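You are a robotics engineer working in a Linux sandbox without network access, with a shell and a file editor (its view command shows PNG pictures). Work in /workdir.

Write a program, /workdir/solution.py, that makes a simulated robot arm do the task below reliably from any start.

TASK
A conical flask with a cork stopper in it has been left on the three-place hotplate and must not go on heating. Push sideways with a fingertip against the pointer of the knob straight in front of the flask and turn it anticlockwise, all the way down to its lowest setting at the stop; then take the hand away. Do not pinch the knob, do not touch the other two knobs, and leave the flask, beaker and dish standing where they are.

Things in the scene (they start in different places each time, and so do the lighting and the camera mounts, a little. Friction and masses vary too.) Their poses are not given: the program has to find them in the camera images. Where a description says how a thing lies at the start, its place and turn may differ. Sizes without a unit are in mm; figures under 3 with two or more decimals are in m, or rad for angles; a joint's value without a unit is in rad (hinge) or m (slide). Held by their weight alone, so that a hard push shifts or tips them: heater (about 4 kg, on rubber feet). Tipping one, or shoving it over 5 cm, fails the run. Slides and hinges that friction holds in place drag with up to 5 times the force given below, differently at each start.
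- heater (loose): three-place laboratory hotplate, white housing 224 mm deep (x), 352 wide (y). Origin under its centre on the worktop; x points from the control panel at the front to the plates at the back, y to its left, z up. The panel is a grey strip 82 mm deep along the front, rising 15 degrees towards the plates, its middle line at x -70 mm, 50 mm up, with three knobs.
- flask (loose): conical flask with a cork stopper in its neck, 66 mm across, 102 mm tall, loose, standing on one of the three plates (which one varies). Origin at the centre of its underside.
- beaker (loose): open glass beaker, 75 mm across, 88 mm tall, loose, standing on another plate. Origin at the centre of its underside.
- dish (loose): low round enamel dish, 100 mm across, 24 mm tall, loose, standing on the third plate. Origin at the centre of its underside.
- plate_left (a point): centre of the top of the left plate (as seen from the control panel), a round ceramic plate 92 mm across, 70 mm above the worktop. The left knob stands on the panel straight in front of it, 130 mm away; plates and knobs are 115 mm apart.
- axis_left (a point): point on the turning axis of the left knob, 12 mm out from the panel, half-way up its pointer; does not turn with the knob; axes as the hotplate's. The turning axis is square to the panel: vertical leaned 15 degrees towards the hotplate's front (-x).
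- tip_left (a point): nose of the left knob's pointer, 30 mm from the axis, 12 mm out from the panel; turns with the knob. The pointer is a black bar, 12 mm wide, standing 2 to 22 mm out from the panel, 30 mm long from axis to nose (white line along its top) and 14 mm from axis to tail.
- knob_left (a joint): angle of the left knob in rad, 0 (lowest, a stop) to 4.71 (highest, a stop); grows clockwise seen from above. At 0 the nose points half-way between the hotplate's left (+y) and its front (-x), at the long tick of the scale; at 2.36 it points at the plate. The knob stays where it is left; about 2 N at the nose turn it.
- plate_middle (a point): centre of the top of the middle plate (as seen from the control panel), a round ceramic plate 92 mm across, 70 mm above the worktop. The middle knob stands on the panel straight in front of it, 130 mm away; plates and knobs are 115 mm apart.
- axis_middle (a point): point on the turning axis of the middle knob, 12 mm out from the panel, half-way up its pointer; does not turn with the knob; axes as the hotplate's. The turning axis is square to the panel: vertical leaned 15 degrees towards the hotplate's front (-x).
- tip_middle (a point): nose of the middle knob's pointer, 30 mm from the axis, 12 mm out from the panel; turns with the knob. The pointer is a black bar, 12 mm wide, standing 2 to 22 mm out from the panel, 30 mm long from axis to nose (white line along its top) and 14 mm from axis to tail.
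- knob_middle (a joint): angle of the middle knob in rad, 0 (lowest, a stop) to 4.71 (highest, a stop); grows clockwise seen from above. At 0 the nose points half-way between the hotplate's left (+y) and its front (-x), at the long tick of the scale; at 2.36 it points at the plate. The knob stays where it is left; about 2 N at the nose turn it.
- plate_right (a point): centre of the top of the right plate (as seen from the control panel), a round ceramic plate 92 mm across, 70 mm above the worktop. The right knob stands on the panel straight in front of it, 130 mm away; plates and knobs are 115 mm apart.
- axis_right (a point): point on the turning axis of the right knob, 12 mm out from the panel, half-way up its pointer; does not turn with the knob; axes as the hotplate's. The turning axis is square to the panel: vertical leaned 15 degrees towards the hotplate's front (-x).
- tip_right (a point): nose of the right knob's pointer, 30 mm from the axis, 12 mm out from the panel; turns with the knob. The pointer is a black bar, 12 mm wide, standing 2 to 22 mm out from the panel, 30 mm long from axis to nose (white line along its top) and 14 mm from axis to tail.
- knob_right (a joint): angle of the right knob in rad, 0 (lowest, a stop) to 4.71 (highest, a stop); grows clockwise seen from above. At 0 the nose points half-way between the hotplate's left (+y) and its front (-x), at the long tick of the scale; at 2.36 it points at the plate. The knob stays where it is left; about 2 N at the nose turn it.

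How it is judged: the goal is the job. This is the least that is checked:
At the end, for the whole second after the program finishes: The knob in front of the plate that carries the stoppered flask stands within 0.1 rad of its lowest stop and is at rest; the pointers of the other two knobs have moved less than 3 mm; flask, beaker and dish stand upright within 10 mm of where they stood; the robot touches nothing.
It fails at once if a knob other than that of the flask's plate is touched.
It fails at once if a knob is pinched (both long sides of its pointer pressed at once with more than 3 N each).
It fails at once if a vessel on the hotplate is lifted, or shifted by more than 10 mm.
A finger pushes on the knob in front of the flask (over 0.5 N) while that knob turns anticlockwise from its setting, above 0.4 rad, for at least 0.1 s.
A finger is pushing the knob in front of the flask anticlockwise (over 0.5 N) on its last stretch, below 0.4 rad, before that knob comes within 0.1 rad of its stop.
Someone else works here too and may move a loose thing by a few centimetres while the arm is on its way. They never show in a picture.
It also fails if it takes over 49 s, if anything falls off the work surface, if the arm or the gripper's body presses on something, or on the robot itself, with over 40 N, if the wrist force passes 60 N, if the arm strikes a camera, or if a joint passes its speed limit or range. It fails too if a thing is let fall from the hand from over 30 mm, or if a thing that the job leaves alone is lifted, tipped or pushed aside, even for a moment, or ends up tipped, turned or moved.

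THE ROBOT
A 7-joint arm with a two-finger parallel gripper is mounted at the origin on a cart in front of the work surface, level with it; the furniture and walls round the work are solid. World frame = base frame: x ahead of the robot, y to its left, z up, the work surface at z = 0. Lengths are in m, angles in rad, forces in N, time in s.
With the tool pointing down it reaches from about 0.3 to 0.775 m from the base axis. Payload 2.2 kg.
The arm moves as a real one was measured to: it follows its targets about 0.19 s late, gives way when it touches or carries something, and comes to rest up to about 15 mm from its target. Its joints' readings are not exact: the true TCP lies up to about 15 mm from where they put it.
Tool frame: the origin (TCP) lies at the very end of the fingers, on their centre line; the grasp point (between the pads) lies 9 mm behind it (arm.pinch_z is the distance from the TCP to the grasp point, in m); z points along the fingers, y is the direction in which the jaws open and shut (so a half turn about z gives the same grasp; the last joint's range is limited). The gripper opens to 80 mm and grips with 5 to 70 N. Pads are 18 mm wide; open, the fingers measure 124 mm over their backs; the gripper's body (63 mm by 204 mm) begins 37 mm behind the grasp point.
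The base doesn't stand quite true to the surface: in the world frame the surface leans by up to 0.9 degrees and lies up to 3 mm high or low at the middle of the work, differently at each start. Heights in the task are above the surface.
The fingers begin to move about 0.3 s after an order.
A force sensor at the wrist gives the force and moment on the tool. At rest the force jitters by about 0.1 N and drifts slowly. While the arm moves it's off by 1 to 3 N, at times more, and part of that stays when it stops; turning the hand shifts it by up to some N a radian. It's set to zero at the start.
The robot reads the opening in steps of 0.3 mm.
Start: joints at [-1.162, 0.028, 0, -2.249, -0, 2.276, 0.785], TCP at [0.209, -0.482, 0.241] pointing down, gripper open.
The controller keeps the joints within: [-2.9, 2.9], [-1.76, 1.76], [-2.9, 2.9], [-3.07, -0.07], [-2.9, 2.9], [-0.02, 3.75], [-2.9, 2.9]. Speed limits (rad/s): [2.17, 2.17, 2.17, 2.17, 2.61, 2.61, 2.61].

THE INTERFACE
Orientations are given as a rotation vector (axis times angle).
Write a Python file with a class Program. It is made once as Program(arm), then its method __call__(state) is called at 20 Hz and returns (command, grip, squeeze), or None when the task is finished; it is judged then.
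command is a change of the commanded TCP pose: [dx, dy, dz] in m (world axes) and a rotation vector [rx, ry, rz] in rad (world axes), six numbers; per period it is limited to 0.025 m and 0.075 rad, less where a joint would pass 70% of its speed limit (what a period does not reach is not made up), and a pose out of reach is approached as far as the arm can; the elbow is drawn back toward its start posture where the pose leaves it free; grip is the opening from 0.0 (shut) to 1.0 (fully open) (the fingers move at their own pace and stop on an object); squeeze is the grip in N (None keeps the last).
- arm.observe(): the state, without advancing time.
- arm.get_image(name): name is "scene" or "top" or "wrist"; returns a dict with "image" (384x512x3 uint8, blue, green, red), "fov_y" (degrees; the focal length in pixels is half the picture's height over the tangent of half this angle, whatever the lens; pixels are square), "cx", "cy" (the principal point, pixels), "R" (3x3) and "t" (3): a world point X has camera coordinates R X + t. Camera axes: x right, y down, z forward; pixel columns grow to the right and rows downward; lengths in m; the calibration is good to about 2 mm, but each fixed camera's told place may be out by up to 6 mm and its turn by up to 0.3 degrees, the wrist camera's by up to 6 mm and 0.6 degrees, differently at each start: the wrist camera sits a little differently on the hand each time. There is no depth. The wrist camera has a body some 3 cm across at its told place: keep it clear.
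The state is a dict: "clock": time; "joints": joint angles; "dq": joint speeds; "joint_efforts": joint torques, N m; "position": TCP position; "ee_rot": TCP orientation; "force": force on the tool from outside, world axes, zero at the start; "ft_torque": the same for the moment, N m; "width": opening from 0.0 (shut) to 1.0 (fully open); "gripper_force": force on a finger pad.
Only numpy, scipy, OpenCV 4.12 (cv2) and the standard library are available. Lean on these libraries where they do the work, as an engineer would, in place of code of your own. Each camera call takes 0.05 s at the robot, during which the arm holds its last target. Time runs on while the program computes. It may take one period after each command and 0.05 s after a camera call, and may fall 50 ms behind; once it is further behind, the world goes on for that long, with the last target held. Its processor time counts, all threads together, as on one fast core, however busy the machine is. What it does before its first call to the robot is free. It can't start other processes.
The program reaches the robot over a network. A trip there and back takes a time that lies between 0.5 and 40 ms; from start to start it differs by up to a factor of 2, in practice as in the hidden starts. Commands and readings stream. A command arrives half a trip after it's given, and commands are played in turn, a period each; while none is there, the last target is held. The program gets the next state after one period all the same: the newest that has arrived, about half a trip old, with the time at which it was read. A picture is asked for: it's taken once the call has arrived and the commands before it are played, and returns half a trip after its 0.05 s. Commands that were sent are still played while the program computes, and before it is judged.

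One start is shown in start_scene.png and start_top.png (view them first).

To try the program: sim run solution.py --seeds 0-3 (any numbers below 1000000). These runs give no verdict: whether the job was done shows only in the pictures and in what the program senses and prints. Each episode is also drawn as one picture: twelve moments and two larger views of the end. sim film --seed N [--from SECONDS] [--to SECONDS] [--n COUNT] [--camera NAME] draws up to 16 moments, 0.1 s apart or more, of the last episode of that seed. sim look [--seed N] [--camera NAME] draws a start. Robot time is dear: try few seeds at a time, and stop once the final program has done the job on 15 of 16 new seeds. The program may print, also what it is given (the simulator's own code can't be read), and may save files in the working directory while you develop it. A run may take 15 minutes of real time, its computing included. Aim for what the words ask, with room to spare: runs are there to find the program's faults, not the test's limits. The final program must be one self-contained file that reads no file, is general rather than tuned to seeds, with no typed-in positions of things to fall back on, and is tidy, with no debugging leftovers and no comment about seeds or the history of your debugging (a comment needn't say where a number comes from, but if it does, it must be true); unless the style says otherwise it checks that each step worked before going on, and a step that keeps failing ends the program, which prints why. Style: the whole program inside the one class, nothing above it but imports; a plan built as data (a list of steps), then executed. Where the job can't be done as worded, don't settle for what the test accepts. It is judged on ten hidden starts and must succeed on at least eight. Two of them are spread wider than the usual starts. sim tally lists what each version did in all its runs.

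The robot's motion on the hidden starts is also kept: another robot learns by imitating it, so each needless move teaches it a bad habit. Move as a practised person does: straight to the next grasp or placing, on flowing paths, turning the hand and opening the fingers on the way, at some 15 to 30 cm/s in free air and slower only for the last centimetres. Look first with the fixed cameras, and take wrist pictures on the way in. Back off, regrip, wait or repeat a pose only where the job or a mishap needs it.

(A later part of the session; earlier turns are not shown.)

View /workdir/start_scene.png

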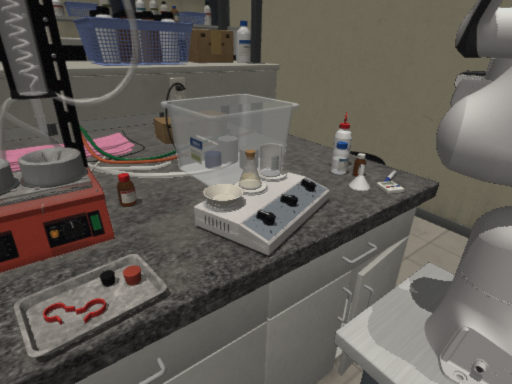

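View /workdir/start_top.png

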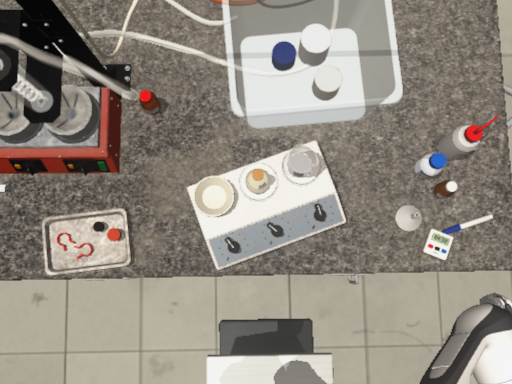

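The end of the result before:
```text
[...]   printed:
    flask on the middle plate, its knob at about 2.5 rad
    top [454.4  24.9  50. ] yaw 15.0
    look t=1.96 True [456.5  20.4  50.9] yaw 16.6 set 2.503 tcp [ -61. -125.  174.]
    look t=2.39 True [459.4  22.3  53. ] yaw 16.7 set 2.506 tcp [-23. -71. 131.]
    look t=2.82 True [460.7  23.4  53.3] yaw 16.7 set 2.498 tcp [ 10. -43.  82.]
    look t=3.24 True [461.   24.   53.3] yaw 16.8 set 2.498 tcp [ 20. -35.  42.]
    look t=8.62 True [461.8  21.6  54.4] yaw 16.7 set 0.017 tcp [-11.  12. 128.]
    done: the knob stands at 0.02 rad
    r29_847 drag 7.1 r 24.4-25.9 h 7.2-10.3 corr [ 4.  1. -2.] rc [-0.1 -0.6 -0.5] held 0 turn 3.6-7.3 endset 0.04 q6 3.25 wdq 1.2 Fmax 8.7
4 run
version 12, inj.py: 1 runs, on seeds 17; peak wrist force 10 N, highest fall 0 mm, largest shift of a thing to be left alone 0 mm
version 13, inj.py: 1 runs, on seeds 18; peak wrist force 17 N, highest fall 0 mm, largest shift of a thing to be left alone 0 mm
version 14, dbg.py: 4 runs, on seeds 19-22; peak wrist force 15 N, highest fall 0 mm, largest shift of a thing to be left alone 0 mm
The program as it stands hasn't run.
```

```bash
cd /workdir; sim film --seed 22 --from 3.0 --to 8.6 --n 12 --camera scene; cat solution.py
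```

```text
picture: /workdir/pics/part_0_22.png
from collections import Counter, deque

import cv2
import numpy as np
from scipy.interpolate import BPoly
from scipy.ndimage import map_coordinates, uniform_filter
from scipy.optimize import least_squares, minimize
from scipy.spatial import cKDTree
from scipy.spatial.transform import Rotation


class Program:
    """Turns down the hotplate knob in front of the stoppered flask with the shut fingertips.

    The top camera finds the hotplate and the cork. On the way in, the wrist camera follows the
    scale ticks on the panel. The fingertip comes down beside the pointer, sweeps it round until
    the stop is felt and lifts away; a last picture confirms the setting.

    Panel frame: origin at the foot of the middle knob, x up the slope, y to the left, z along
    the knobs' axes. A bearing is a direction in that frame, anticlockwise from x.
    """

    PERIOD = 0.05
    ATTEMPTS = 3
    LAST_RETRY = 36.0                       # clock time after which there is no room for another try
    SEARCH_AREA = (0.55, 0.0), 0.62         # centre and half-width of the part of the worktop searched

    # Hotplate.
    HOUSING_HALF = (0.112, 0.176)
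    PANEL_CENTRE = np.array([-0.070, 0.0, 0.050])
    PANEL_HALF = (0.040, 0.170)
    PANEL_SLOPE = Rotation.from_euler("y", -15, degrees=True)
    PITCH = 0.115
    PLACES = {"left": PITCH, "middle": 0.0, "right": -PITCH}
    CORK_X, CORK_Z = 0.060, 0.168
    POINTER_LENGTH, POINTER_HALF_WIDTH, POINTER_TOP = 0.030, 0.006, 0.022
    STOP_BEARING, KNOB_RANGE = 0.75 * np.pi, 1.5 * np.pi
    SCALE_RADIUS = 0.0345

    # Hand. The outline is that of one rubber pad as the wrist camera sees it, in the tool frame
    # with y measured from the gripping face.
    PUSH_CORNER = -0.0087 + 0.0142j         # of the shut fingertips: ahead of the TCP + j * left of it
    HAND_DOWN = Rotation.from_euler("x", np.pi)
    FULL_OPENING = 0.080
    PAD_OUTLINE = 1e-3 * np.array([
        [8.6, 9.3, -16.5], [8.6, 9.3, -3.1], [8.6, 0.0, -3.1], [3.7, 0.0, -0.2],
        [-2.0, 0.0, 0.0], [-5.2, 0.0, -0.9], [-8.6, 0.0, -4.0]])
    SQUEEZE = 20.0

    # Motion. One corner of the fingertip pushes one spot on the pointer. The hand turns part of
    # the way along, which keeps the finger's side off the knob's hub and its body off the flask.
    PUSH_SPOT = 0.0235 - POINTER_HALF_WIDTH * 1j
    HAND_YAW = np.radians([[-60, -20, 55, 128], [-45, -25, 5, 68]])    # pointer bearing, hand bearing
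    ENTRY_GAP = 0.34                        # angle left between fingertip and pointer when coming down
    PUSH_HEIGHT, ENTRY_HEIGHT = 0.010, 0.016
    SAFE_HEIGHT = 0.036                     # lowest height before the hand is lined up
    CLEAR_HEIGHT = 0.140
    SLACK = np.array([0.003, 0.002])        # errors in radius and height tolerated while pushing
    GIVE = np.array([0.00025, 0.00015])     # m per period yielded to each N of stray radial and upward force
    TRAVEL_SPEED, RISE_SPEED, EASE_SPEED, ENTRY_SPEED = 0.28, 0.17, 0.10, 0.05
    TURN_SPEED, CREEP_SPEED = 0.038, 0.014
    ACCELERATION, BRAKING = 0.7, 0.22
    SWING_RATE = 0.85                       # highest mean rate of turning the hand on the way in
    ARM_LAGS = np.array([0.15, 0.22, 0.29])  # the arm moves like the mean of its targets this long ago

    # Checks.
    TOUCH_FORCE, BUMP_FORCE, STOP_FORCE, MAX_FORCE = 1.5, 7.0, 2.5, 26.0
    OFF_SETTING = 0.06

    class StepFailed(Exception):
        """A step's own check did not hold."""

    def __init__(self, arm):
        self.arm = arm
        self.state = None
        self.grip = 1.0
        self.panel_rot = self.panel_pos = None
        self.knob_y = self.setting = None
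        self.mount_error = np.zeros(3)
        self.finger_row = None
        self.wanted_pos = self.wanted_rot = None        # the pose the TCP should take
        self.target_pos = self.target_rot = None        # the pose sent to the arm to get it there
        self.correction = np.zeros(6)                   # shift and rotation from the one to the other
        self.trail = deque(maxlen=24)                   # recent targets: time, position, quaternion
        self.fresh_fix_needed = True
        self.free_force = np.zeros(3)
        self.hardest_push = 0.0
        self.ticks = self.scale_ticks()
        self.runner = self.execute(self.make_plan())

    def __call__(self, state):
        self.state = state
        command = next(self.runner, None)
        return None if command is None else (command, self.grip, self.SQUEEZE)

    # ------------------------------------------------------------------ plan

    def make_plan(self):
        """The steps in order; after a failure, 'recover' is run and the plan resumes at 'retry'."""
        return [
            dict(name="survey", run=self.survey, recover=None, retry="survey"),
            dict(name="calibrate", run=self.calibrate, recover=None, retry="calibrate"),
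            dict(name="reach", run=self.reach, recover=self.withdraw, retry="reach"),
            dict(name="turn", run=self.turn, recover=self.withdraw, retry="inspect"),
            dict(name="withdraw", run=self.withdraw, recover=None, retry="withdraw"),
            dict(name="inspect", run=self.inspect, recover=None, retry="reach"),
        ]

    def execute(self, plan):
        names = [step["name"] for step in plan]
        failures = Counter()
        self.wanted_pos = self.target_pos = self.state["position"].copy()
        self.wanted_rot = self.target_rot = Rotation.from_rotvec(self.state["ee_rot"])
        index = 0
        while index < len(plan):
            step = plan[index]
            try:
                yield from step["run"]() or ()
                index += 1
            except self.StepFailed as reason:
                print(f"{step['name']} failed: {reason}")
                failures[step["name"]] += 1
                if step["recover"]:
                    yield from self.recover(step["recover"])
                if failures[step["name"]] >= self.ATTEMPTS or self.state["clock"] > self.LAST_RETRY:
                    print(f"giving up at step '{step['name']}': {reason}")
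                    return
                index = names.index(step["retry"])
        print(f"done: the knob stands at {self.setting:.2f} rad")

    def recover(self, action):
        try:
            yield from action()
        except self.StepFailed as reason:
            print(f"recovery failed: {reason}")

    def require(self, condition, reason):
        if not condition:
            raise self.StepFailed(reason)

    # ----------------------------------------------------------------- steps

    def survey(self):
        """Finds the hotplate, the flask's place and roughly the pointer with the top camera."""
        view = self.picture("top")
        _, yaw, centre = self.match_hotplate(view, *self.SEARCH_AREA, 0.005, np.arange(-90, 91, 6))
        score, yaw, centre = self.match_hotplate(view, centre, 0.24, 0.002, yaw + np.arange(-4, 5))
        self.require(score > 0.5, "no hotplate in the top picture")
        heading, origin = Rotation.from_euler("z", yaw, degrees=True), np.append(centre, 0.0)
        self.panel_rot = heading * self.PANEL_SLOPE
        self.panel_pos = origin + heading.apply(self.PANEL_CENTRE)

        corks = {name: self.cork_colour(view, origin + heading.apply([self.CORK_X, y, self.CORK_Z]))
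                 for name, y in self.PLACES.items()}
        place, runner_up, _ = sorted(corks, key=corks.get, reverse=True)
        self.require(corks[place] > corks[runner_up] + 0.08, "no plate clearly carries the cork")
        self.knob_y = self.PLACES[place]
        self.setting = self.read_bar(view)
        print(f"flask on the {place} plate, its knob at about {self.setting:.1f} rad")

    def calibrate(self):
        """Finds where the wrist camera really sits from the outline of the open finger pads."""
        self.mount_error = np.zeros(3)
        view = self.picture("wrist")
        tool = Rotation.from_rotvec(self.state["ee_rot"])
        corners = self.PAD_OUTLINE + [0, self.state["width"] * self.FULL_OPENING / 2, 0]
        edges = np.linspace(corners[:-1], corners[1:], 8)[1:-1].reshape(-1, 3)
        along = np.tile(np.diff(corners, axis=0), (6, 1))
        points, normals = [], []
        for side in (1, -1):
            world = self.state["position"] + tool.apply(edges * [1, side, 1])
            step = self.project(view, world + tool.apply(0.01 * along * [1, side, 1]))
            step -= self.project(view, world)
            points.append(world)
            normals.append(side * step[:, ::-1] * [-1, 1] / np.linalg.norm(step, axis=1)[:, None])
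        points, normals = np.vstack(points), np.vstack(normals)
        brightness = cv2.GaussianBlur(np.log(view["grey"] + 10), (0, 0), 1.2)

        def contrast(shift_mm):
            pixels = self.project(view, points + 1e-3 * (shift_mm @ view["R"])[..., None, :])
            outside, inside = (self.sample(brightness, pixels + k * normals) for k in (1.5, -1.5))
            return np.tanh(outside - inside).mean(axis=-1)

        grid = np.mgrid[-9:10, -9:10, -8:9:2].reshape(3, -1).T.astype(float)
        start = grid[np.argmax(contrast(grid))]
        fit = minimize(lambda shift: -contrast(shift), start, method="Nelder-Mead", options=dict(
            initial_simplex=start + np.vstack([np.zeros(3), 0.7 * np.eye(3)]), xatol=0.05))
        self.require(-fit.fun > 0.25, "the finger pads are not seen in the wrist picture")
        self.mount_error = 1e-3 * fit.x
        self.finger_row = self.project(view, points + self.mount_error @ view["R"])[:, 1].min()
        self.grip = 0.0

    def reach(self):
        """One curve to the spot beside the pointer, re-aimed by wrist pictures on the way.

        The finger sinks below SAFE_HEIGHT only when it is lined up with a freshly seen knob.
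        """
        start, start_rot = self.wanted_pos, self.wanted_rot
        goal, _ = self.entry_pose()
        phase = speed = next_look = 0.0
        sighted, held = False, 0
        keep_old_fix, self.fresh_fix_needed = not self.fresh_fix_needed, False
        while phase < 1:
            height = self.in_knob_frame(self.state["position"])[2]
            if self.state["clock"] >= next_look and self.worth_a_look():
                sighted = (self.look() and height < self.CLEAR_HEIGHT) or (sighted and keep_old_fix)
                next_look = self.state["clock"] + 0.33
            aim, aim_rot = self.entry_pose()
            goal = goal + self.limit(0.4 * (aim - goal), 0.006)
            rise = np.clip(0.5 * np.linalg.norm(goal - start), 0.06, 0.17) * self.panel_rot.apply([0, 0, 1])
            curve, lengths = self.bezier([start, goal + rise, goal + 0.4 * rise, goal])
            phases = np.linspace(0, 1, len(lengths))
            done = np.interp(phase, phases, lengths)
            left = lengths[-1] - done
            to_safe = left - (self.SAFE_HEIGHT - self.ENTRY_HEIGHT)
            swing = (aim_rot * start_rot.inv()).as_rotvec()
            swing_length = max(lengths[-1] - 0.06, 0.03)

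            speed = self.pace(speed, to_safe, self.ENTRY_SPEED)
            if done < swing_length:
                speed = min(speed, self.SWING_RATE * swing_length / max(np.linalg.norm(swing), 0.01))
            if to_safe < -0.004:
                self.require(np.linalg.norm(aim - goal) < 0.005, "the hotplate has moved")
            elif to_safe < 0.002 and not (sighted and self.lined_up(curve, aim, aim_rot)):
                speed, held = 0.0, held + 1
                self.require(sighted or held < 12, "the panel is not seen")
                self.require(held < 50, "could not line up with the knob")
            done = min(done + speed * self.PERIOD, lengths[-1])
            phase = np.interp(done, lengths, phases)

            if height > self.SAFE_HEIGHT:
                self.free_force += 0.3 * (self.state["force"] - self.free_force)
            self.require(np.linalg.norm(self.contact_force()) < self.BUMP_FORCE, "bumped on the way in")
            self.learn_correction(np.interp(left, [0.08, 0.25], [0.4, 0]))
            share = min(done / swing_length, 1.0)
            rot = Rotation.from_rotvec(swing * share ** 2 * (3 - 2 * share)) * start_rot
            yield self.lead(self.point_along(curve, lengths, done), rot)

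    def lined_up(self, curve, aim, aim_rot):
        """Whether the curve ends at the aim and the shut hand is on it, rightly turned."""
        return (np.linalg.norm(aim - curve[-1]) < 0.003
                and np.linalg.norm(curve - self.state["position"], axis=1).min() < 0.005
                and (aim_rot * Rotation.from_rotvec(self.state["ee_rot"]).inv()).magnitude() < 0.1
                and self.state["width"] < 0.05)

    def turn(self):
        """Sweeps the pointer anticlockwise until the stop is felt.

        The arm is soft, so its target must run ahead of the fingertip. The target follows the arc
        only as far as the arm lags; the rest of its lead points straight along the push.
        """
        radius, began = abs(self.PUSH_SPOT), self.state["clock"]
        first = self.STOP_BEARING - self.setting
        sent = reached = first - self.ENTRY_GAP
        pushes, bearings = deque(maxlen=6), deque([reached] * 5, maxlen=5)
        touching = near_stop = False
        drag = self.hardest_push            # a repeated push must go beyond the earlier one
        pace, trim = self.CREEP_SPEED, np.zeros(2)
        while True:
            corner, height = self.push_corner()
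            reached += np.angle(corner / (self.PUSH_SPOT * np.exp(1j * reached)))
            to_stop = self.STOP_BEARING - reached
            bearings.append(reached)
            speed = radius * (bearings[-1] - bearings[0]) / (self.PERIOD * (len(bearings) - 1))
            pointer = self.panel_rot * Rotation.from_euler("z", reached)
            outward, push, upward = pointer.inv().apply(self.contact_force()) * [1, -1, 1]
            pushes.append(push)
            touching |= push > self.TOUCH_FORCE
            if touching:
                self.setting = np.clip(to_stop, 0.0, self.setting)
            self.hardest_push = max(self.hardest_push, np.median(pushes))
            if not near_stop and to_stop < 0.3:
                near_stop, drag = True, max(drag, np.median(pushes))
            if near_stop and self.at_stop(to_stop, push - drag, speed):
                return
            self.require(push < self.MAX_FORCE and radius * (sent - reached) < 0.08, "the knob is blocked")

            # Once friction holds the finger on the pointer, small errors in radius and height are
            # left alone. On a stiff knob the finger also yields to stray force and leans down a
            # little, so that the hotplate is not shoved.
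            elapsed = self.state["clock"] - began
            error = np.array([radius - abs(corner), (self.PUSH_HEIGHT - height) * (elapsed > 0.55)])
            if touching:
                error -= np.clip(error, -self.SLACK, self.SLACK)
< truncated lines 286-314 >
...f.EASE_SPEED, self.state["clock"] + 3.0
        while done < lengths[-1] or self.in_knob_frame(self.state["position"])[2] < 0.7 * self.CLEAR_HEIGHT:
            self.require(self.state["clock"] < deadline, "the hand did not come clear")
            speed = min(self.pace(speed, lengths[-1] - done, self.ENTRY_SPEED), self.RISE_SPEED)
            done += speed * self.PERIOD
            point = self.point_along(curve, lengths, done)
            share = np.interp(self.in_knob_frame(point)[2], [self.ENTRY_HEIGHT, 0.8 * self.CLEAR_HEIGHT], [0, 1])
            self.learn_correction(0.15 * (share == 1))
            yield self.lead(point, Rotation.from_rotvec(share * upright) * start_rot)

    def inspect(self):
        """Confirms with the wrist camera that the pointer stands at the stop."""
        self.require(any(self.look(need_pointer=True) for _ in range(self.ATTEMPTS)), "the knob is not seen")
        self.require(self.setting < self.OFF_SETTING, f"the knob still stands at {self.setting:.2f} rad")

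    # ---------------------------------------------------------------- motion

    def lead(self, point, rot):
        """The command that takes the TCP to this pose."""
        self.wanted_pos, self.wanted_rot = point, rot
        point, rot = point + self.correction[:3], Rotation.from_rotvec(self.correction[3:]) * rot
        shift = self.limit(point - self.target_pos, 0.022)
        twist = self.limit((rot * self.target_rot.inv()).as_rotvec(), 0.065)
        now = max(self.state["clock"], self.trail[-1][0]) if self.trail else self.state["clock"]
        self.trail.append([now, *self.target_pos, *self.target_rot.as_quat()])
        self.target_pos = self.target_pos + shift
        self.target_rot = Rotation.from_rotvec(twist) * self.target_rot
        self.trail.append([now + self.PERIOD, *self.target_pos, *self.target_rot.as_quat()])
        return np.concatenate([shift, twist])

    def learn_correction(self, gain):
        """Blends in how far the free hand falls short of its recent targets, by friction or speed limits."""
        if self.trail:
            trail = np.array(self.trail)
            expected = self.point_along(trail[:, 1:], trail[:, 0], self.state["clock"] - self.ARM_LAGS).mean(axis=0)
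            shift = self.limit(expected[:3] - self.state["position"], 0.1)
            twist = Rotation.from_quat(expected[3:]) * Rotation.from_rotvec(self.state["ee_rot"]).inv()
            self.correction += gain * (np.concatenate([shift, twist.as_rotvec()]) - self.correction)

    def pace(self, speed, distance, final_speed):
        """The next path speed, so as to be down to final_speed after the given distance."""
        braking = np.sqrt(final_speed ** 2 + 2 * self.BRAKING * max(distance - speed * self.PERIOD, 0))
        return min(speed + self.ACCELERATION * self.PERIOD, self.TRAVEL_SPEED, braking)

    def contact_force(self):
        return self.state["force"] - self.free_force

    def entry_pose(self):
        pointer = self.STOP_BEARING - self.setting
        return self.push_pose(pointer - self.ENTRY_GAP, pointer, self.ENTRY_HEIGHT)

    def push_pose(self, bearing, pointer, height):
        """TCP position and rotation with the pushing corner at a bearing, the hand turned to suit the pointer's."""
        yaw = np.interp(pointer, *self.HAND_YAW)
        spot = self.PUSH_SPOT * np.exp(1j * bearing) - self.PUSH_CORNER * np.exp(1j * yaw)
        return (self.in_world([spot.real, spot.imag, height]),
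                self.panel_rot * Rotation.from_euler("z", yaw) * self.HAND_DOWN)

    def push_corner(self):
        """Where the pushing corner is in the knob's frame: x + j * y, and height."""
        hand = Rotation.from_rotvec(self.state["ee_rot"]) * self.HAND_DOWN
        corner = self.state["position"] + hand.apply([self.PUSH_CORNER.real, self.PUSH_CORNER.imag, 0])
        x, y, height = self.in_knob_frame(corner)
        return complex(x, y), height

    def in_world(self, points):
        return self.panel_pos + (np.asarray(points) + [0, self.knob_y, 0]) @ self.panel_rot.as_matrix().T

    def in_knob_frame(self, point):
        return self.panel_rot.inv().apply(point - self.panel_pos) - [0, self.knob_y, 0]

    def bezier(self, controls):
        curve = BPoly(np.array(controls)[:, None], [0, 1])(np.linspace(0, 1, 150))
        return curve, self.arc_lengths(curve)

    @staticmethod
    def arc_lengths(curve):
        return np.append(0, np.cumsum(np.linalg.norm(np.diff(curve, axis=0), axis=1)))

    @staticmethod
    def point_along(curve, lengths, distance):
        return np.stack([np.interp(distance, lengths, axis) for axis in curve.T], axis=-1)

    @staticmethod
    def limit(vector, size):
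        return vector * size / max(np.linalg.norm(vector), size)

    # ---------------------------------------------------------------- vision

    def picture(self, name):
        view = dict(self.arm.get_image(name))
        self.state = self.arm.observe()
        focal = view["image"].shape[0] / 2 / np.tan(np.radians(view["fov_y"]) / 2)
        view["K"] = np.array([[focal, 0, view["cx"]], [0, focal, view["cy"]], [0, 0, 1]])
        view["grey"] = cv2.cvtColor(view["image"], cv2.COLOR_BGR2GRAY).astype(np.float32)
        if name == "wrist":
            view["t"] = view["t"] + self.mount_error
        return view

    @staticmethod
    def project(view, points):
        rays = (points @ view["R"].T + view["t"]) @ view["K"].T
        return rays[..., :2] / rays[..., 2:]

    @staticmethod
    def sample(image, pixels):
        return map_coordinates(image, [pixels[..., 1], pixels[..., 0]], order=1, mode="nearest")

    def match_hotplate(self, view, centre, reach, cell, yaws):
        """Best match of a drawn hotplate to the picture seen as a map: score, yaw in degrees, centre."""
        size, half = int(2 * reach / cell), int(0.22 / cell)
        corner = np.append(np.subtract(centre, reach), self.PANEL_CENTRE[2] + 0.005)
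        to_image = view["K"] @ np.column_stack([view["R"][:, :2] * cell, view["R"] @ corner + view["t"]])
        ground = cv2.warpPerspective(cv2.GaussianBlur(view["grey"], (0, 0), 0.7), to_image, (size, size),
                                     flags=cv2.WARP_INVERSE_MAP | cv2.INTER_LINEAR,
                                     borderMode=cv2.BORDER_REPLICATE)
        y, x = np.mgrid[-half:half + 1, -half:half + 1] * cell
        drawing = np.full(x.shape, 0.35, np.float32)
        drawing[(abs(x) < self.HOUSING_HALF[0]) & (abs(y) < self.HOUSING_HALF[1])] = 1.0
        drawing[(abs(x - self.PANEL_CENTRE[0]) < self.PANEL_HALF[0]) & (abs(y) < self.PANEL_HALF[1])] = 0.55
        for knob_y in self.PLACES.values():
            drawing[np.hypot(x - self.PANEL_CENTRE[0], y - knob_y) < 0.016] = 0.0
        matches = []
        for yaw in yaws:
            turned = cv2.warpAffine(drawing, cv2.getRotationMatrix2D((half, half), -float(yaw), 1),
                                    drawing.shape, borderMode=cv2.BORDER_REPLICATE)
            _, score, _, at = cv2.minMaxLoc(cv2.matchTemplate(ground, turned, cv2.TM_CCOEFF_NORMED))
            matches.append((score, yaw, corner[:2] + cell * np.add(at, half)))
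        return max(matches, key=lambda match: match[0])

    def cork_colour(self, view, point):
        """How orange the most orange patch near a point is, from 0 to 1."""
        patch = cv2.getRectSubPix(view["image"], (27, 27), tuple(self.project(view, point)))
        blue, _, red = cv2.split(cv2.blur(patch.astype(np.float32), (5, 5)))
        return float(((red - blue) / (red + 20)).max())

    def along_pointer(self, view, settings, side, height):
        """Pixels along a line parallel to the pointer, one row for each trial setting."""
        spots = np.exp(1j * (self.STOP_BEARING - settings))[:, None] * (np.linspace(0.010, 0.026, 12) + 1j * side)
        return self.project(view, self.in_world(np.dstack([spots.real, spots.imag, np.full(spots.shape, height)])))

    def read_bar(self, view):
        """Rough knob setting from where the black bar lies."""
        settings = np.arange(0, self.KNOB_RANGE, 0.05)
        unlined = cv2.morphologyEx(view["grey"], cv2.MORPH_OPEN, np.ones((3, 3), np.uint8))
        shade = sum(self.sample(unlined, self.along_pointer(view, settings, side, self.POINTER_TOP / 2))
                    for side in (-0.004, 0.0, 0.004))
        return settings[np.argmin(shade.mean(axis=1))]

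    def read_line(self, view):
        """Knob setting from the white line on the pointer, or None if that is not in plain view."""
        settings = np.arange(-0.2, self.KNOB_RANGE + 0.2, 0.01)
        grey = np.log(cv2.GaussianBlur(view["grey"], (0, 0), 1.0) + 10)
        pixels = [self.along_pointer(view, settings, side, self.POINTER_TOP) for side in (0, -0.003, 0.003)]
        line, left, right = (self.sample(grey, row) for row in pixels)
        contrast = (line - np.maximum(left, right)).mean(axis=1)
        best = np.argmax(contrast)
        if contrast[best] < 0.3 or not self.in_view(view, pixels[0][best]).all():
            return None
        weights = np.maximum(contrast - 0.6 * contrast[best], 0) * (abs(settings - settings[best]) < 0.2)
        return np.average(settings, weights=weights)

    def in_view(self, view, pixels):
        """Whether pixels lie in the wrist picture, above the fingers."""
        return ((pixels > 4) & (pixels < [view["grey"].shape[1] - 4, self.finger_row])).all(axis=-1)

    def worth_a_look(self):
        """Whether the hand is near enough to show the knob, yet not so low that it hides it."""
        x, y, height = self.in_knob_frame(self.state["position"])
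        return height > self.SAFE_HEIGHT - 0.005 and np.hypot(x, y) < 0.05 + 0.6 * height

    def look(self, need_pointer=False):
        """Updates the panel's pose and the knob's setting from a wrist picture; True if it did."""
        view = self.picture("wrist")
        pose = self.locate_panel(view)
        if pose is None:
            return False
        self.panel_rot, self.panel_pos = pose
        setting = self.read_line(view)
        if setting is not None:
            self.setting = setting
        return setting is not None or not need_pointer

    def scale_ticks(self):
        """Centres of the scale ticks round all three knobs, in the panel frame."""
        ring = self.SCALE_RADIUS * np.exp(1j * (self.STOP_BEARING - np.linspace(0, self.KNOB_RANGE, 10)))
        spots = np.concatenate([ring + 1j * y for y in self.PLACES.values()])
        return np.column_stack([spots.real, spots.imag, np.zeros(len(spots))])

    def find_marks(self, view):
        """Pixels of small dark marks, and for each whether it lies on plain ground."""
        grey = cv2.GaussianBlur(view["grey"], (0, 0), 0.6)
        ground = cv2.morphologyEx(grey, cv2.MORPH_CLOSE, np.ones((11, 11), np.uint8)) + 1
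        depth = 1 - grey / ground
        uneven = cv2.morphologyEx(ground, cv2.MORPH_GRADIENT, np.ones((7, 7), np.uint8)) / ground
        clutter = cv2.blur(np.minimum(depth, 0.2), (21, 21))
        _, _, stats, centres = cv2.connectedComponentsWithStats((depth > 0.2).astype(np.uint8))
        small = (stats[:, cv2.CC_STAT_AREA] >= 3) & (stats[:, 2:4].max(axis=1) < 30)
        marks = centres[small & (self.sample(clutter, centres) < 0.1)]
        return marks, (self.sample(clutter, marks) < 0.08) & (self.sample(uneven, marks) < 0.15)

    def pair_ticks(self, view, marks):
        """Pairs ticks with marks by a vote on how the panel has shifted, turned and risen."""
        eye = self.panel_rot.inv().apply(-view["R"].T @ view["t"] - self.panel_pos)
        rays = np.column_stack([marks, np.ones(len(marks))]) @ np.linalg.inv(view["K"]).T
        rays = self.panel_rot.inv().apply(rays @ view["R"])
        seen = (eye - rays * eye[2] / rays[:, 2:]) @ [1, 1j, 0]
        warps = np.outer(np.linspace(0.88, 1.12, 7), np.exp(1j * np.radians(np.arange(-14, 15, 2)))).ravel()
        shifts = seen[:, None] - warps[:, None, None] * (self.ticks @ [1, 1j, 0])
        cell, half = 0.002, 45
        warp, mark, tick = np.nonzero(abs(shifts) < cell * (half - 1))
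        shifts = shifts[warp, mark, tick]
        rows, columns = (np.round(part / cell).astype(int) + half for part in (shifts.real, shifts.imag))
        votes = np.zeros((len(warps), 2 * half, 2 * half), np.float32)
        np.add.at(votes, (warp, rows, columns), 1 - abs(shifts) - 0.2 * abs(warps[warp] - 1))
        best, row, column = np.unravel_index(np.argmax(uniform_filter(votes, (1, 3, 3))), votes.shape)
        agree = (warp == best) & (abs(rows - row) <= 1) & (abs(columns - column) <= 1)
        return tick[agree], marks[mark[agree]]

    def locate_panel(self, view):
        """The panel's rotation and position from the scale ticks, or None if too few are seen."""
        marks, plain = self.find_marks(view)
        if len(marks) < 6:
            return None
        tree = cKDTree(marks)

        def pose(change):
            return Rotation.from_rotvec(change[:3]) * self.panel_rot, self.panel_pos + change[3:]

        def tick_pixels(change):
            rot, pos = pose(change)
            return self.project(view, rot.apply(self.ticks) + pos)

        def misfit(change, ticks, pixels):
            return np.append(tick_pixels(change)[ticks] - pixels, change[:2] / 0.02)

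        def near_ticks(change, tolerance):
            distance, nearest = tree.query(tick_pixels(change))
            ticks = np.flatnonzero(distance < tolerance)
            return ticks, marks[nearest[ticks]]

        def fit(ticks, pixels, fewest):
            change = np.zeros(6)
            for inlier, tolerance in ((3.0, 4.0), (0.5, 2.0), (0.4, 1.0)):
                if len(ticks) < 4:
                    return None
                change = least_squares(misfit, change, args=(ticks, pixels), loss="soft_l1", f_scale=inlier,
                                       x_scale=0.01, max_nfev=15).x
                ticks, pixels = near_ticks(change, tolerance)
            needed = max(fewest, 0.55 * self.in_view(view, tick_pixels(change)).sum())
            return change if len(ticks) >= needed and np.linalg.norm(change[:2]) < 0.12 else None

        change = fit(*near_ticks(np.zeros(6), 5.0), fewest=6)
        if change is not None and np.linalg.norm(change[3:]) < 0.008:
            return pose(change)
        change = fit(*self.pair_ticks(view, marks[plain]), fewest=7) if plain.sum() >= 4 else None
        if change is None:
            return None

        def support(change):
            pixels = tick_pixels(change)
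            found = tree.query(pixels)[0] < 4.0
            missing = self.in_view(view, pixels) & ~found
            return found.sum() - 0.5 * missing.sum() - 50 * np.linalg.norm(change[3:])

        # The three scales look alike, so the fit is also tried one knob to either side.
        sideways = np.append(np.zeros(3), pose(change)[0].apply([0, self.PITCH, 0]))
        return pose(max((change + k * sideways for k in (-1, 0, 1)), key=support))
```

View /workdir/pics/part_0_22.png

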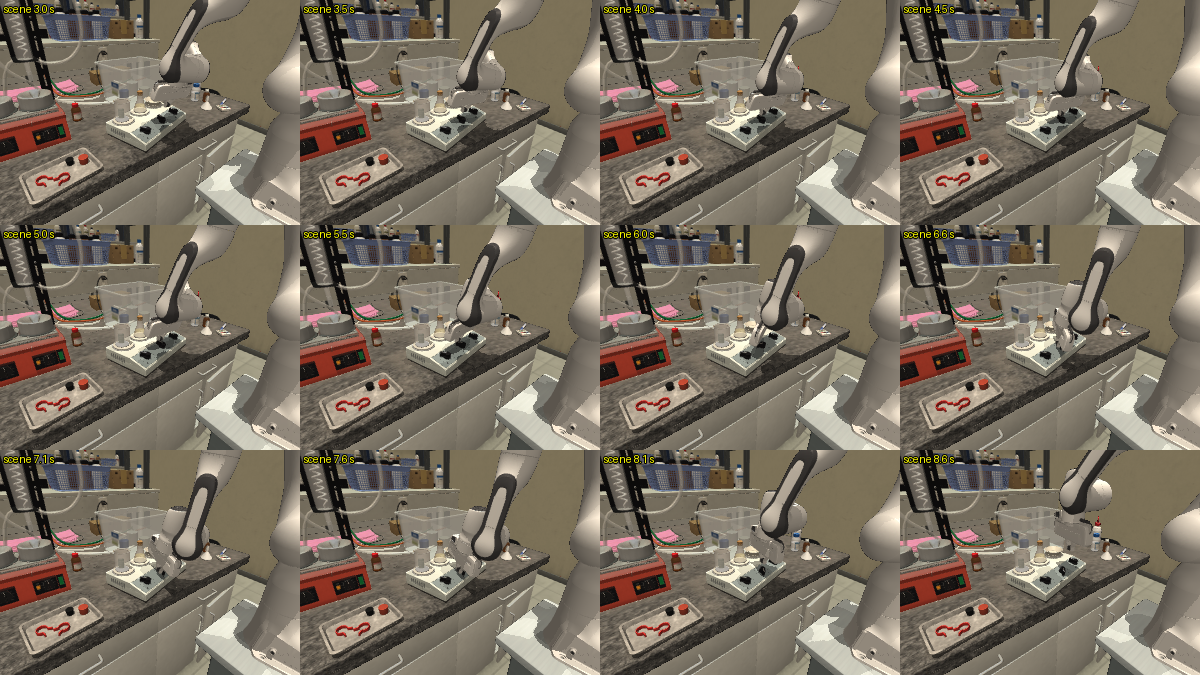

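```bash
cd /workdir; python3 - <<'E'
s=open('solution.py').read()
def rep(a,b):
    global s
    assert a in s,a
    s=s.replace(a,b)
rep("POINTER_LENGTH, POINTER_HALF_WIDTH, POINTER_TOP = 0.030, 0.006, 0.022","POINTER_HALF_WIDTH, POINTER_TOP = 0.006, 0.022")
rep("LAST_RETRY = 36.0","LAST_RETRY = 33.0")
rep('''    the knobs' axes. A bearing is a direction in that frame, anticlockwise from x.
''','''    the knobs' axes; the knob frame is the same at the foot of the flask's knob. A bearing is a
    direction in these frames, anticlockwise from x. Points in a plane are written x + j * y.
''')
rep('''    # Hand. The outline is that of one rubber pad as the wrist camera sees it, in the tool frame
    # with y measured from the gripping face.
    PUSH_CORNER = -0.0087 + 0.0142j         # of the shut fingertips: ahead of the TCP + j * left of it
''','''    # Hand. PAD_OUTLINE is the edge of one rubber pad as the wrist camera sees it, in the tool frame
    # with y measured from the gripping face.
    PUSH_CORNER = -0.0087 + 0.0142j         # rear left corner of the shut fingertips, from the TCP
''')
rep("        self.fresh_fix_needed = True\n","        self.reaches = 0\n")
rep("        keep_old_fix, self.fresh_fix_needed = not self.fresh_fix_needed, False\n","        self.reaches += 1\n")
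rep("(sighted and keep_old_fix)","(sighted and self.reaches > 1)")
rep('''        The finger sinks below SAFE_HEIGHT only when it is lined up with a freshly seen knob.
''','''        The finger sinks below SAFE_HEIGHT only when it is lined up and the latest picture has shown
        the panel. On a repeat any close picture will do, as the hand's shadow can spoil the last.
''')
rep('''"""Where the pushing corner is in the knob's frame: x + j * y, and height."""''','''"""Where the pushing corner is in the knob frame: its place in the plane and its height."""''')
rep('''        """The steps in order; after a failure, 'recover' is run and the plan resumes at 'retry'."""
''','''        """The steps in order; after a failure, 'recover' is run and the plan resumes at 'retry'.

        A step that moves the arm yields one command per period; one that only looks returns at once.
        """
''')
rep('''        change = fit(*near_ticks(np.zeros(6), 5.0), fewest=6)
''','''        # First try the ticks where they were last seen; failing that, search for them.
        change = fit(*near_ticks(np.zeros(6), 5.0), fewest=6)
''')
rep('''        """TCP position and rotation with the pushing corner at a bearing, the hand turned to suit the pointer's."""''','''        """TCP pose that puts the pushing corner at 'bearing', turned for a pointer at 'pointer'."""''')
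open('solution.py','w').write(s)
E
awk 'length>120' solution.py; sim run solution.py --seeds 100-107 | grep -v drawn; sim tally | tail -2
```

```text
seed 100: ran (9.79 s)
  peaks (forces smoothed over 0.04 s; joint_speed as a share of its limit): {'wrist_N': 10.07, 'joint_speed': 0.55}
  printed:
    flask on the middle plate, its knob at about 2.3 rad
    done: the knob stands at 0.01 rad
seed 101: ran (9.44 s)
  peaks (forces smoothed over 0.04 s; joint_speed as a share of its limit): {'wrist_N': 12.67, 'joint_speed': 0.62}
  printed:
    flask on the right plate, its knob at about 1.8 rad
    done: the knob stands at 0.01 rad
seed 102: ran (10.68 s)
  peaks (forces smoothed over 0.04 s; joint_speed as a share of its limit): {'wrist_N': 14.28, 'joint_speed': 0.6}
  printed:
    flask on the middle plate, its knob at about 2.2 rad
    done: the knob stands at 0.01 rad
seed 103: ran (9.9 s)
  peaks (forces smoothed over 0.04 s; joint_speed as a share of its limit): {'wrist_N': 7.58, 'joint_speed': 0.64}
  printed:
    flask on the left plate, its knob at about 2.6 rad
    done: the knob stands at 0.02 rad
seed 104: ran (10.47 s)
  peaks (forces smoothed over 0.04 s; joint_speed as a share of its limit): {'wrist_N': 13.62, 'joint_speed': 0.53}
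  printed:
    flask on the middle plate, its knob at about 2.4 rad
    done: the knob stands at 0.01 rad
seed 105: ran (9.77 s)
  peaks (forces smoothed over 0.04 s; joint_speed as a share of its limit): {'wrist_N': 11.96, 'joint_speed': 0.53}
  printed:
    flask on the right plate, its knob at about 2.4 rad
    done: the knob stands at 0.02 rad
seed 106: ran (9.82 s)
  peaks (forces smoothed over 0.04 s; joint_speed as a share of its limit): {'wrist_N': 7.74, 'joint_speed': 0.6}
  printed:
    flask on the middle plate, its knob at about 2.2 rad
    done: the knob stands at 0.01 rad
seed 107: ran (10.27 s)
  peaks (forces smoothed over 0.04 s; joint_speed as a share of its limit): {'wrist_N': 10.34, 'joint_speed': 0.68}
  printed:
    flask on the left plate, its knob at about 1.8 rad
    done: the knob stands at 0.02 rad
8 run
version 14, dbg.py: 4 runs, on seeds 19-22; peak wrist force 15 N, highest fall 0 mm, largest shift of a thing to be left alone 0 mm
version 15, solution.py as it stands: 8 runs, on seeds 100-107; peak wrist force 14 N, highest fall 0 mm, largest shift of a thing to be left alone 0 mm
```

```bash
cd /workdir; sim run solution.py --seeds 108-115 | grep -v drawn; sim tally | tail -1
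python3 - <<'E'
import glob,cv2,numpy as np
T=[]
for s in range(100,116):
    im=cv2.imread(sorted(glob.glob(f'pics/film_*_{s}.png'))[-1]);b=im[675:]
    t=np.hstack([cv2.resize(b[:,:600],(400,300),interpolation=cv2.INTER_AREA),b[100:400,750:1100]]);cv2.putText(t,str(s),(5,290),0,.8,(0,255,255),2);T.append(t)
for k in (0,1): cv2.imwrite(f'pics/end{k}.png',np.vstack([np.hstack(T[i:i+2]) for i in range(8*k,8*k+8,2)]))
E
```

View /workdir/pics/end0.png

View /workdir/pics/end1.png

```text
seed 108: ran (10.71 s)
  peaks (forces smoothed over 0.04 s; joint_speed as a share of its limit): {'wrist_N': 14.6, 'joint_speed': 0.54}
  printed:
    flask on the left plate, its knob at about 2.2 rad
    done: the knob stands at 0.02 rad
seed 109: ran (10.44 s, 0.06 s of it while the program computed)
  peaks (forces smoothed over 0.04 s; joint_speed as a share of its limit): {'wrist_N': 11.62, 'joint_speed': 0.63}
  printed:
    flask on the left plate, its knob at about 1.6 rad
    done: the knob stands at 0.01 rad
seed 110: ran (10.0 s, 0.05 s of it while the program computed)
  peaks (forces smoothed over 0.04 s; joint_speed as a share of its limit): {'wrist_N': 9.94, 'joint_speed': 0.6}
  printed:
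    flask on the middle plate, its knob at about 2.2 rad
    done: the knob stands at 0.02 rad
seed 111: ran (9.39 s, 0.05 s of it while the program computed)
  peaks (forces smoothed over 0.04 s; joint_speed as a share of its limit): {'wrist_N': 9.5, 'joint_speed': 0.58}
  printed:
    flask on the right plate, its knob at about 1.5 rad
    done: the knob stands at 0.01 rad
seed 112: ran (10.75 s)
  peaks (forces smoothed over 0.04 s; joint_speed as a share of its limit): {'wrist_N': 14.61, 'joint_speed': 0.69}
  printed:
    flask on the middle plate, its knob at about 2.7 rad
    done: the knob stands at 0.00 rad
seed 113: ran (9.57 s)
  peaks (forces smoothed over 0.04 s; joint_speed as a share of its limit): {'wrist_N': 11.07, 'joint_speed': 0.45}
  printed:
    flask on the right plate, its knob at about 2.5 rad
    done: the knob stands at 0.01 rad
seed 114: ran (9.83 s)
  peaks (forces smoothed over 0.04 s; joint_speed as a share of its limit): {'wrist_N': 12.33, 'joint_speed': 0.68}
  printed:
    flask on the middle plate, its knob at about 1.8 rad
    done: the knob stands at 0.01 rad
seed 115: ran (9.97 s)
  peaks (forces smoothed over 0.04 s; joint_speed as a share of its limit): {'wrist_N': 12.87, 'joint_speed': 0.63}
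  printed:
    flask on the right plate, its knob at about 2.1 rad
    done: the knob stands at 0.02 rad
8 run
version 15, solution.py as it stands: 16 runs, on seeds 100-115; peak wrist force 15 N, highest fall 0 mm, largest shift of a thing to be left alone 0 mm
```

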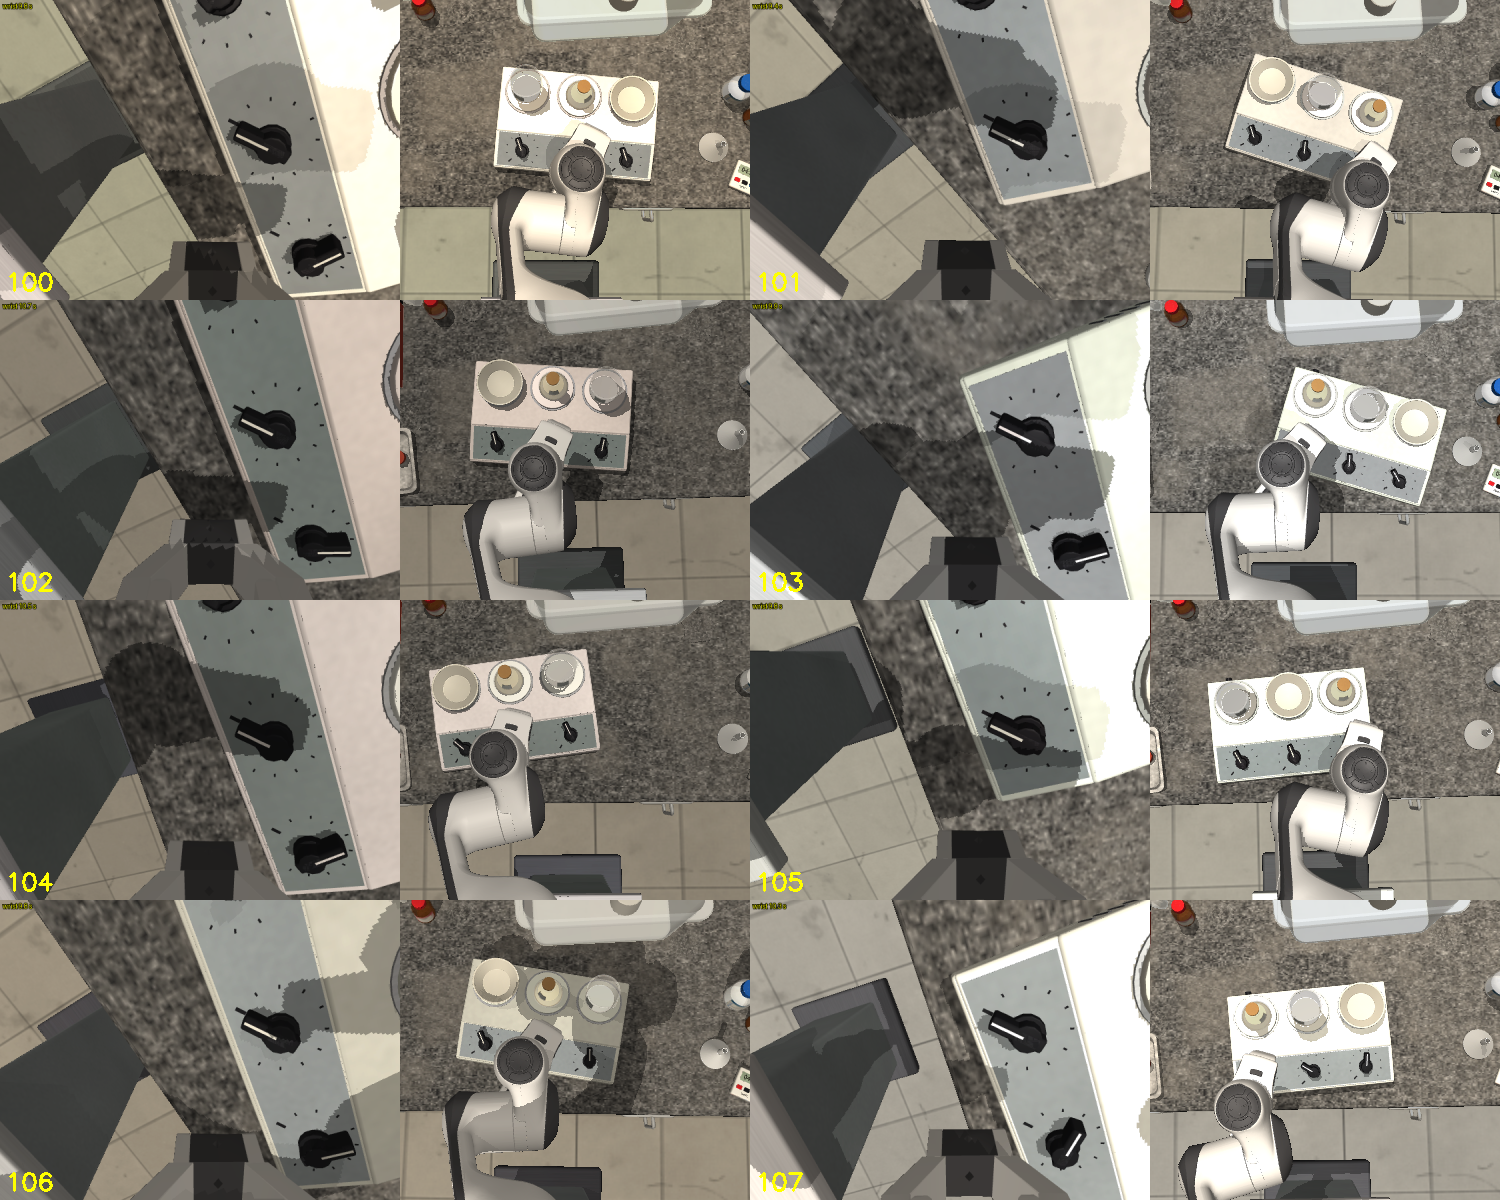

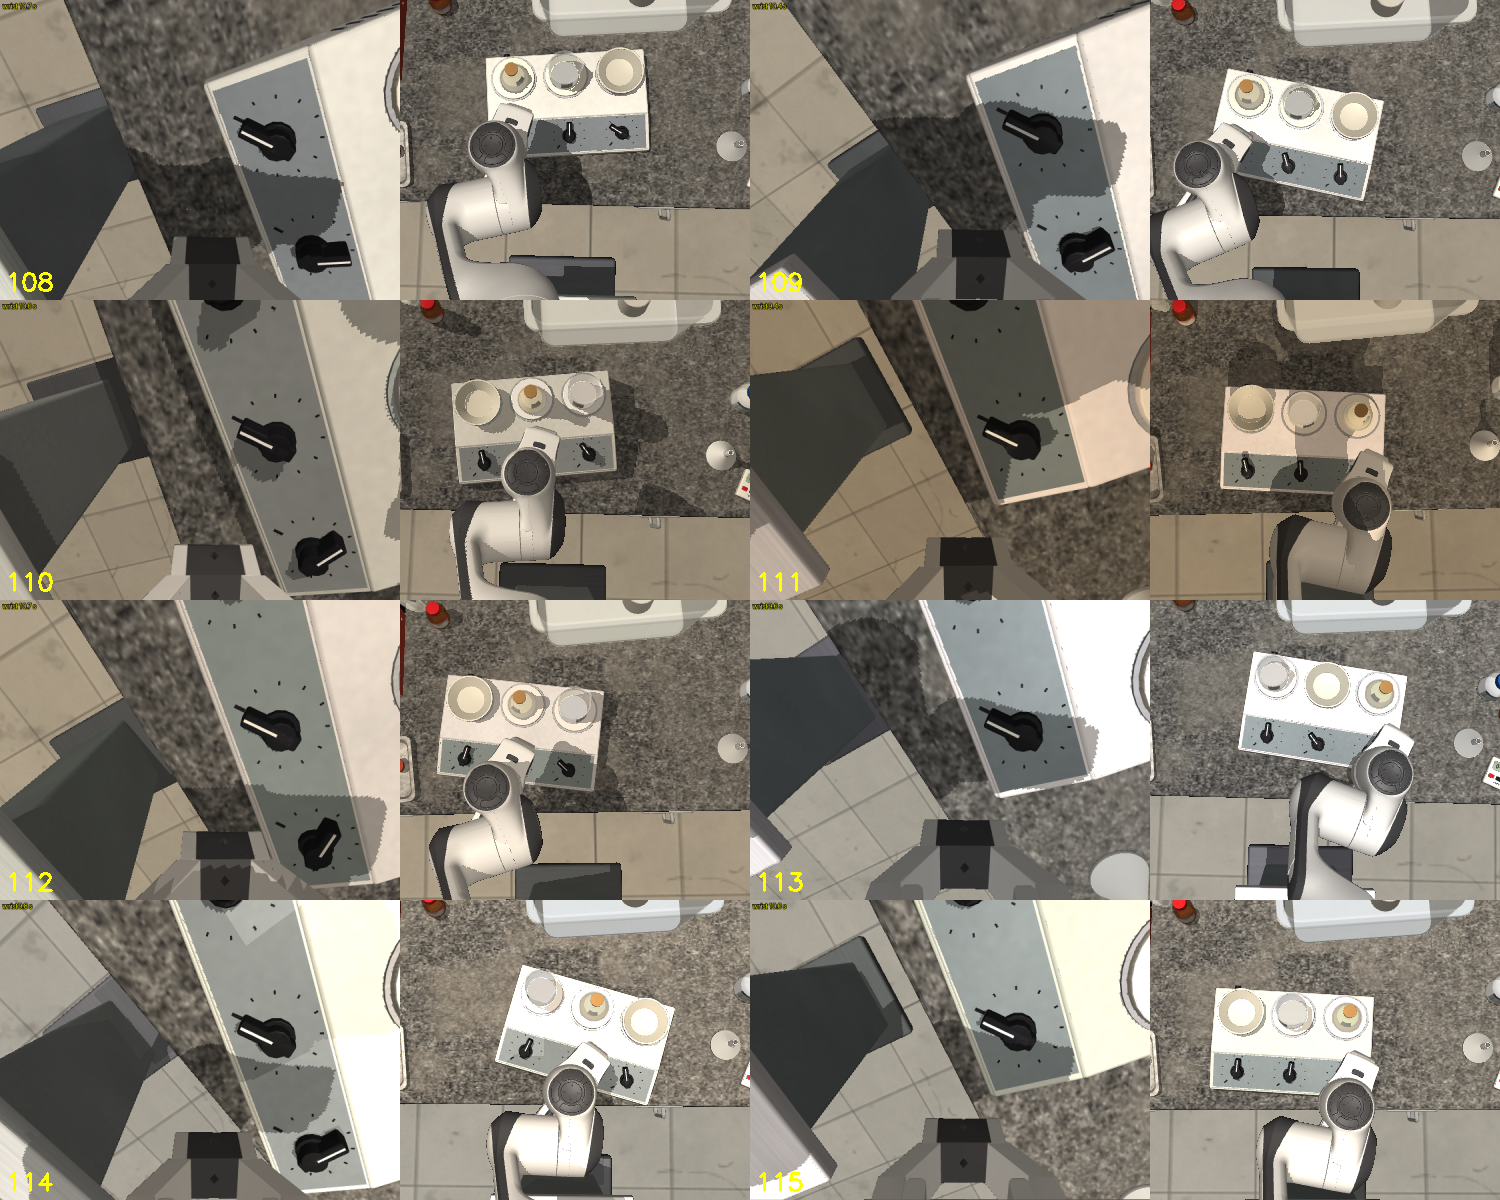

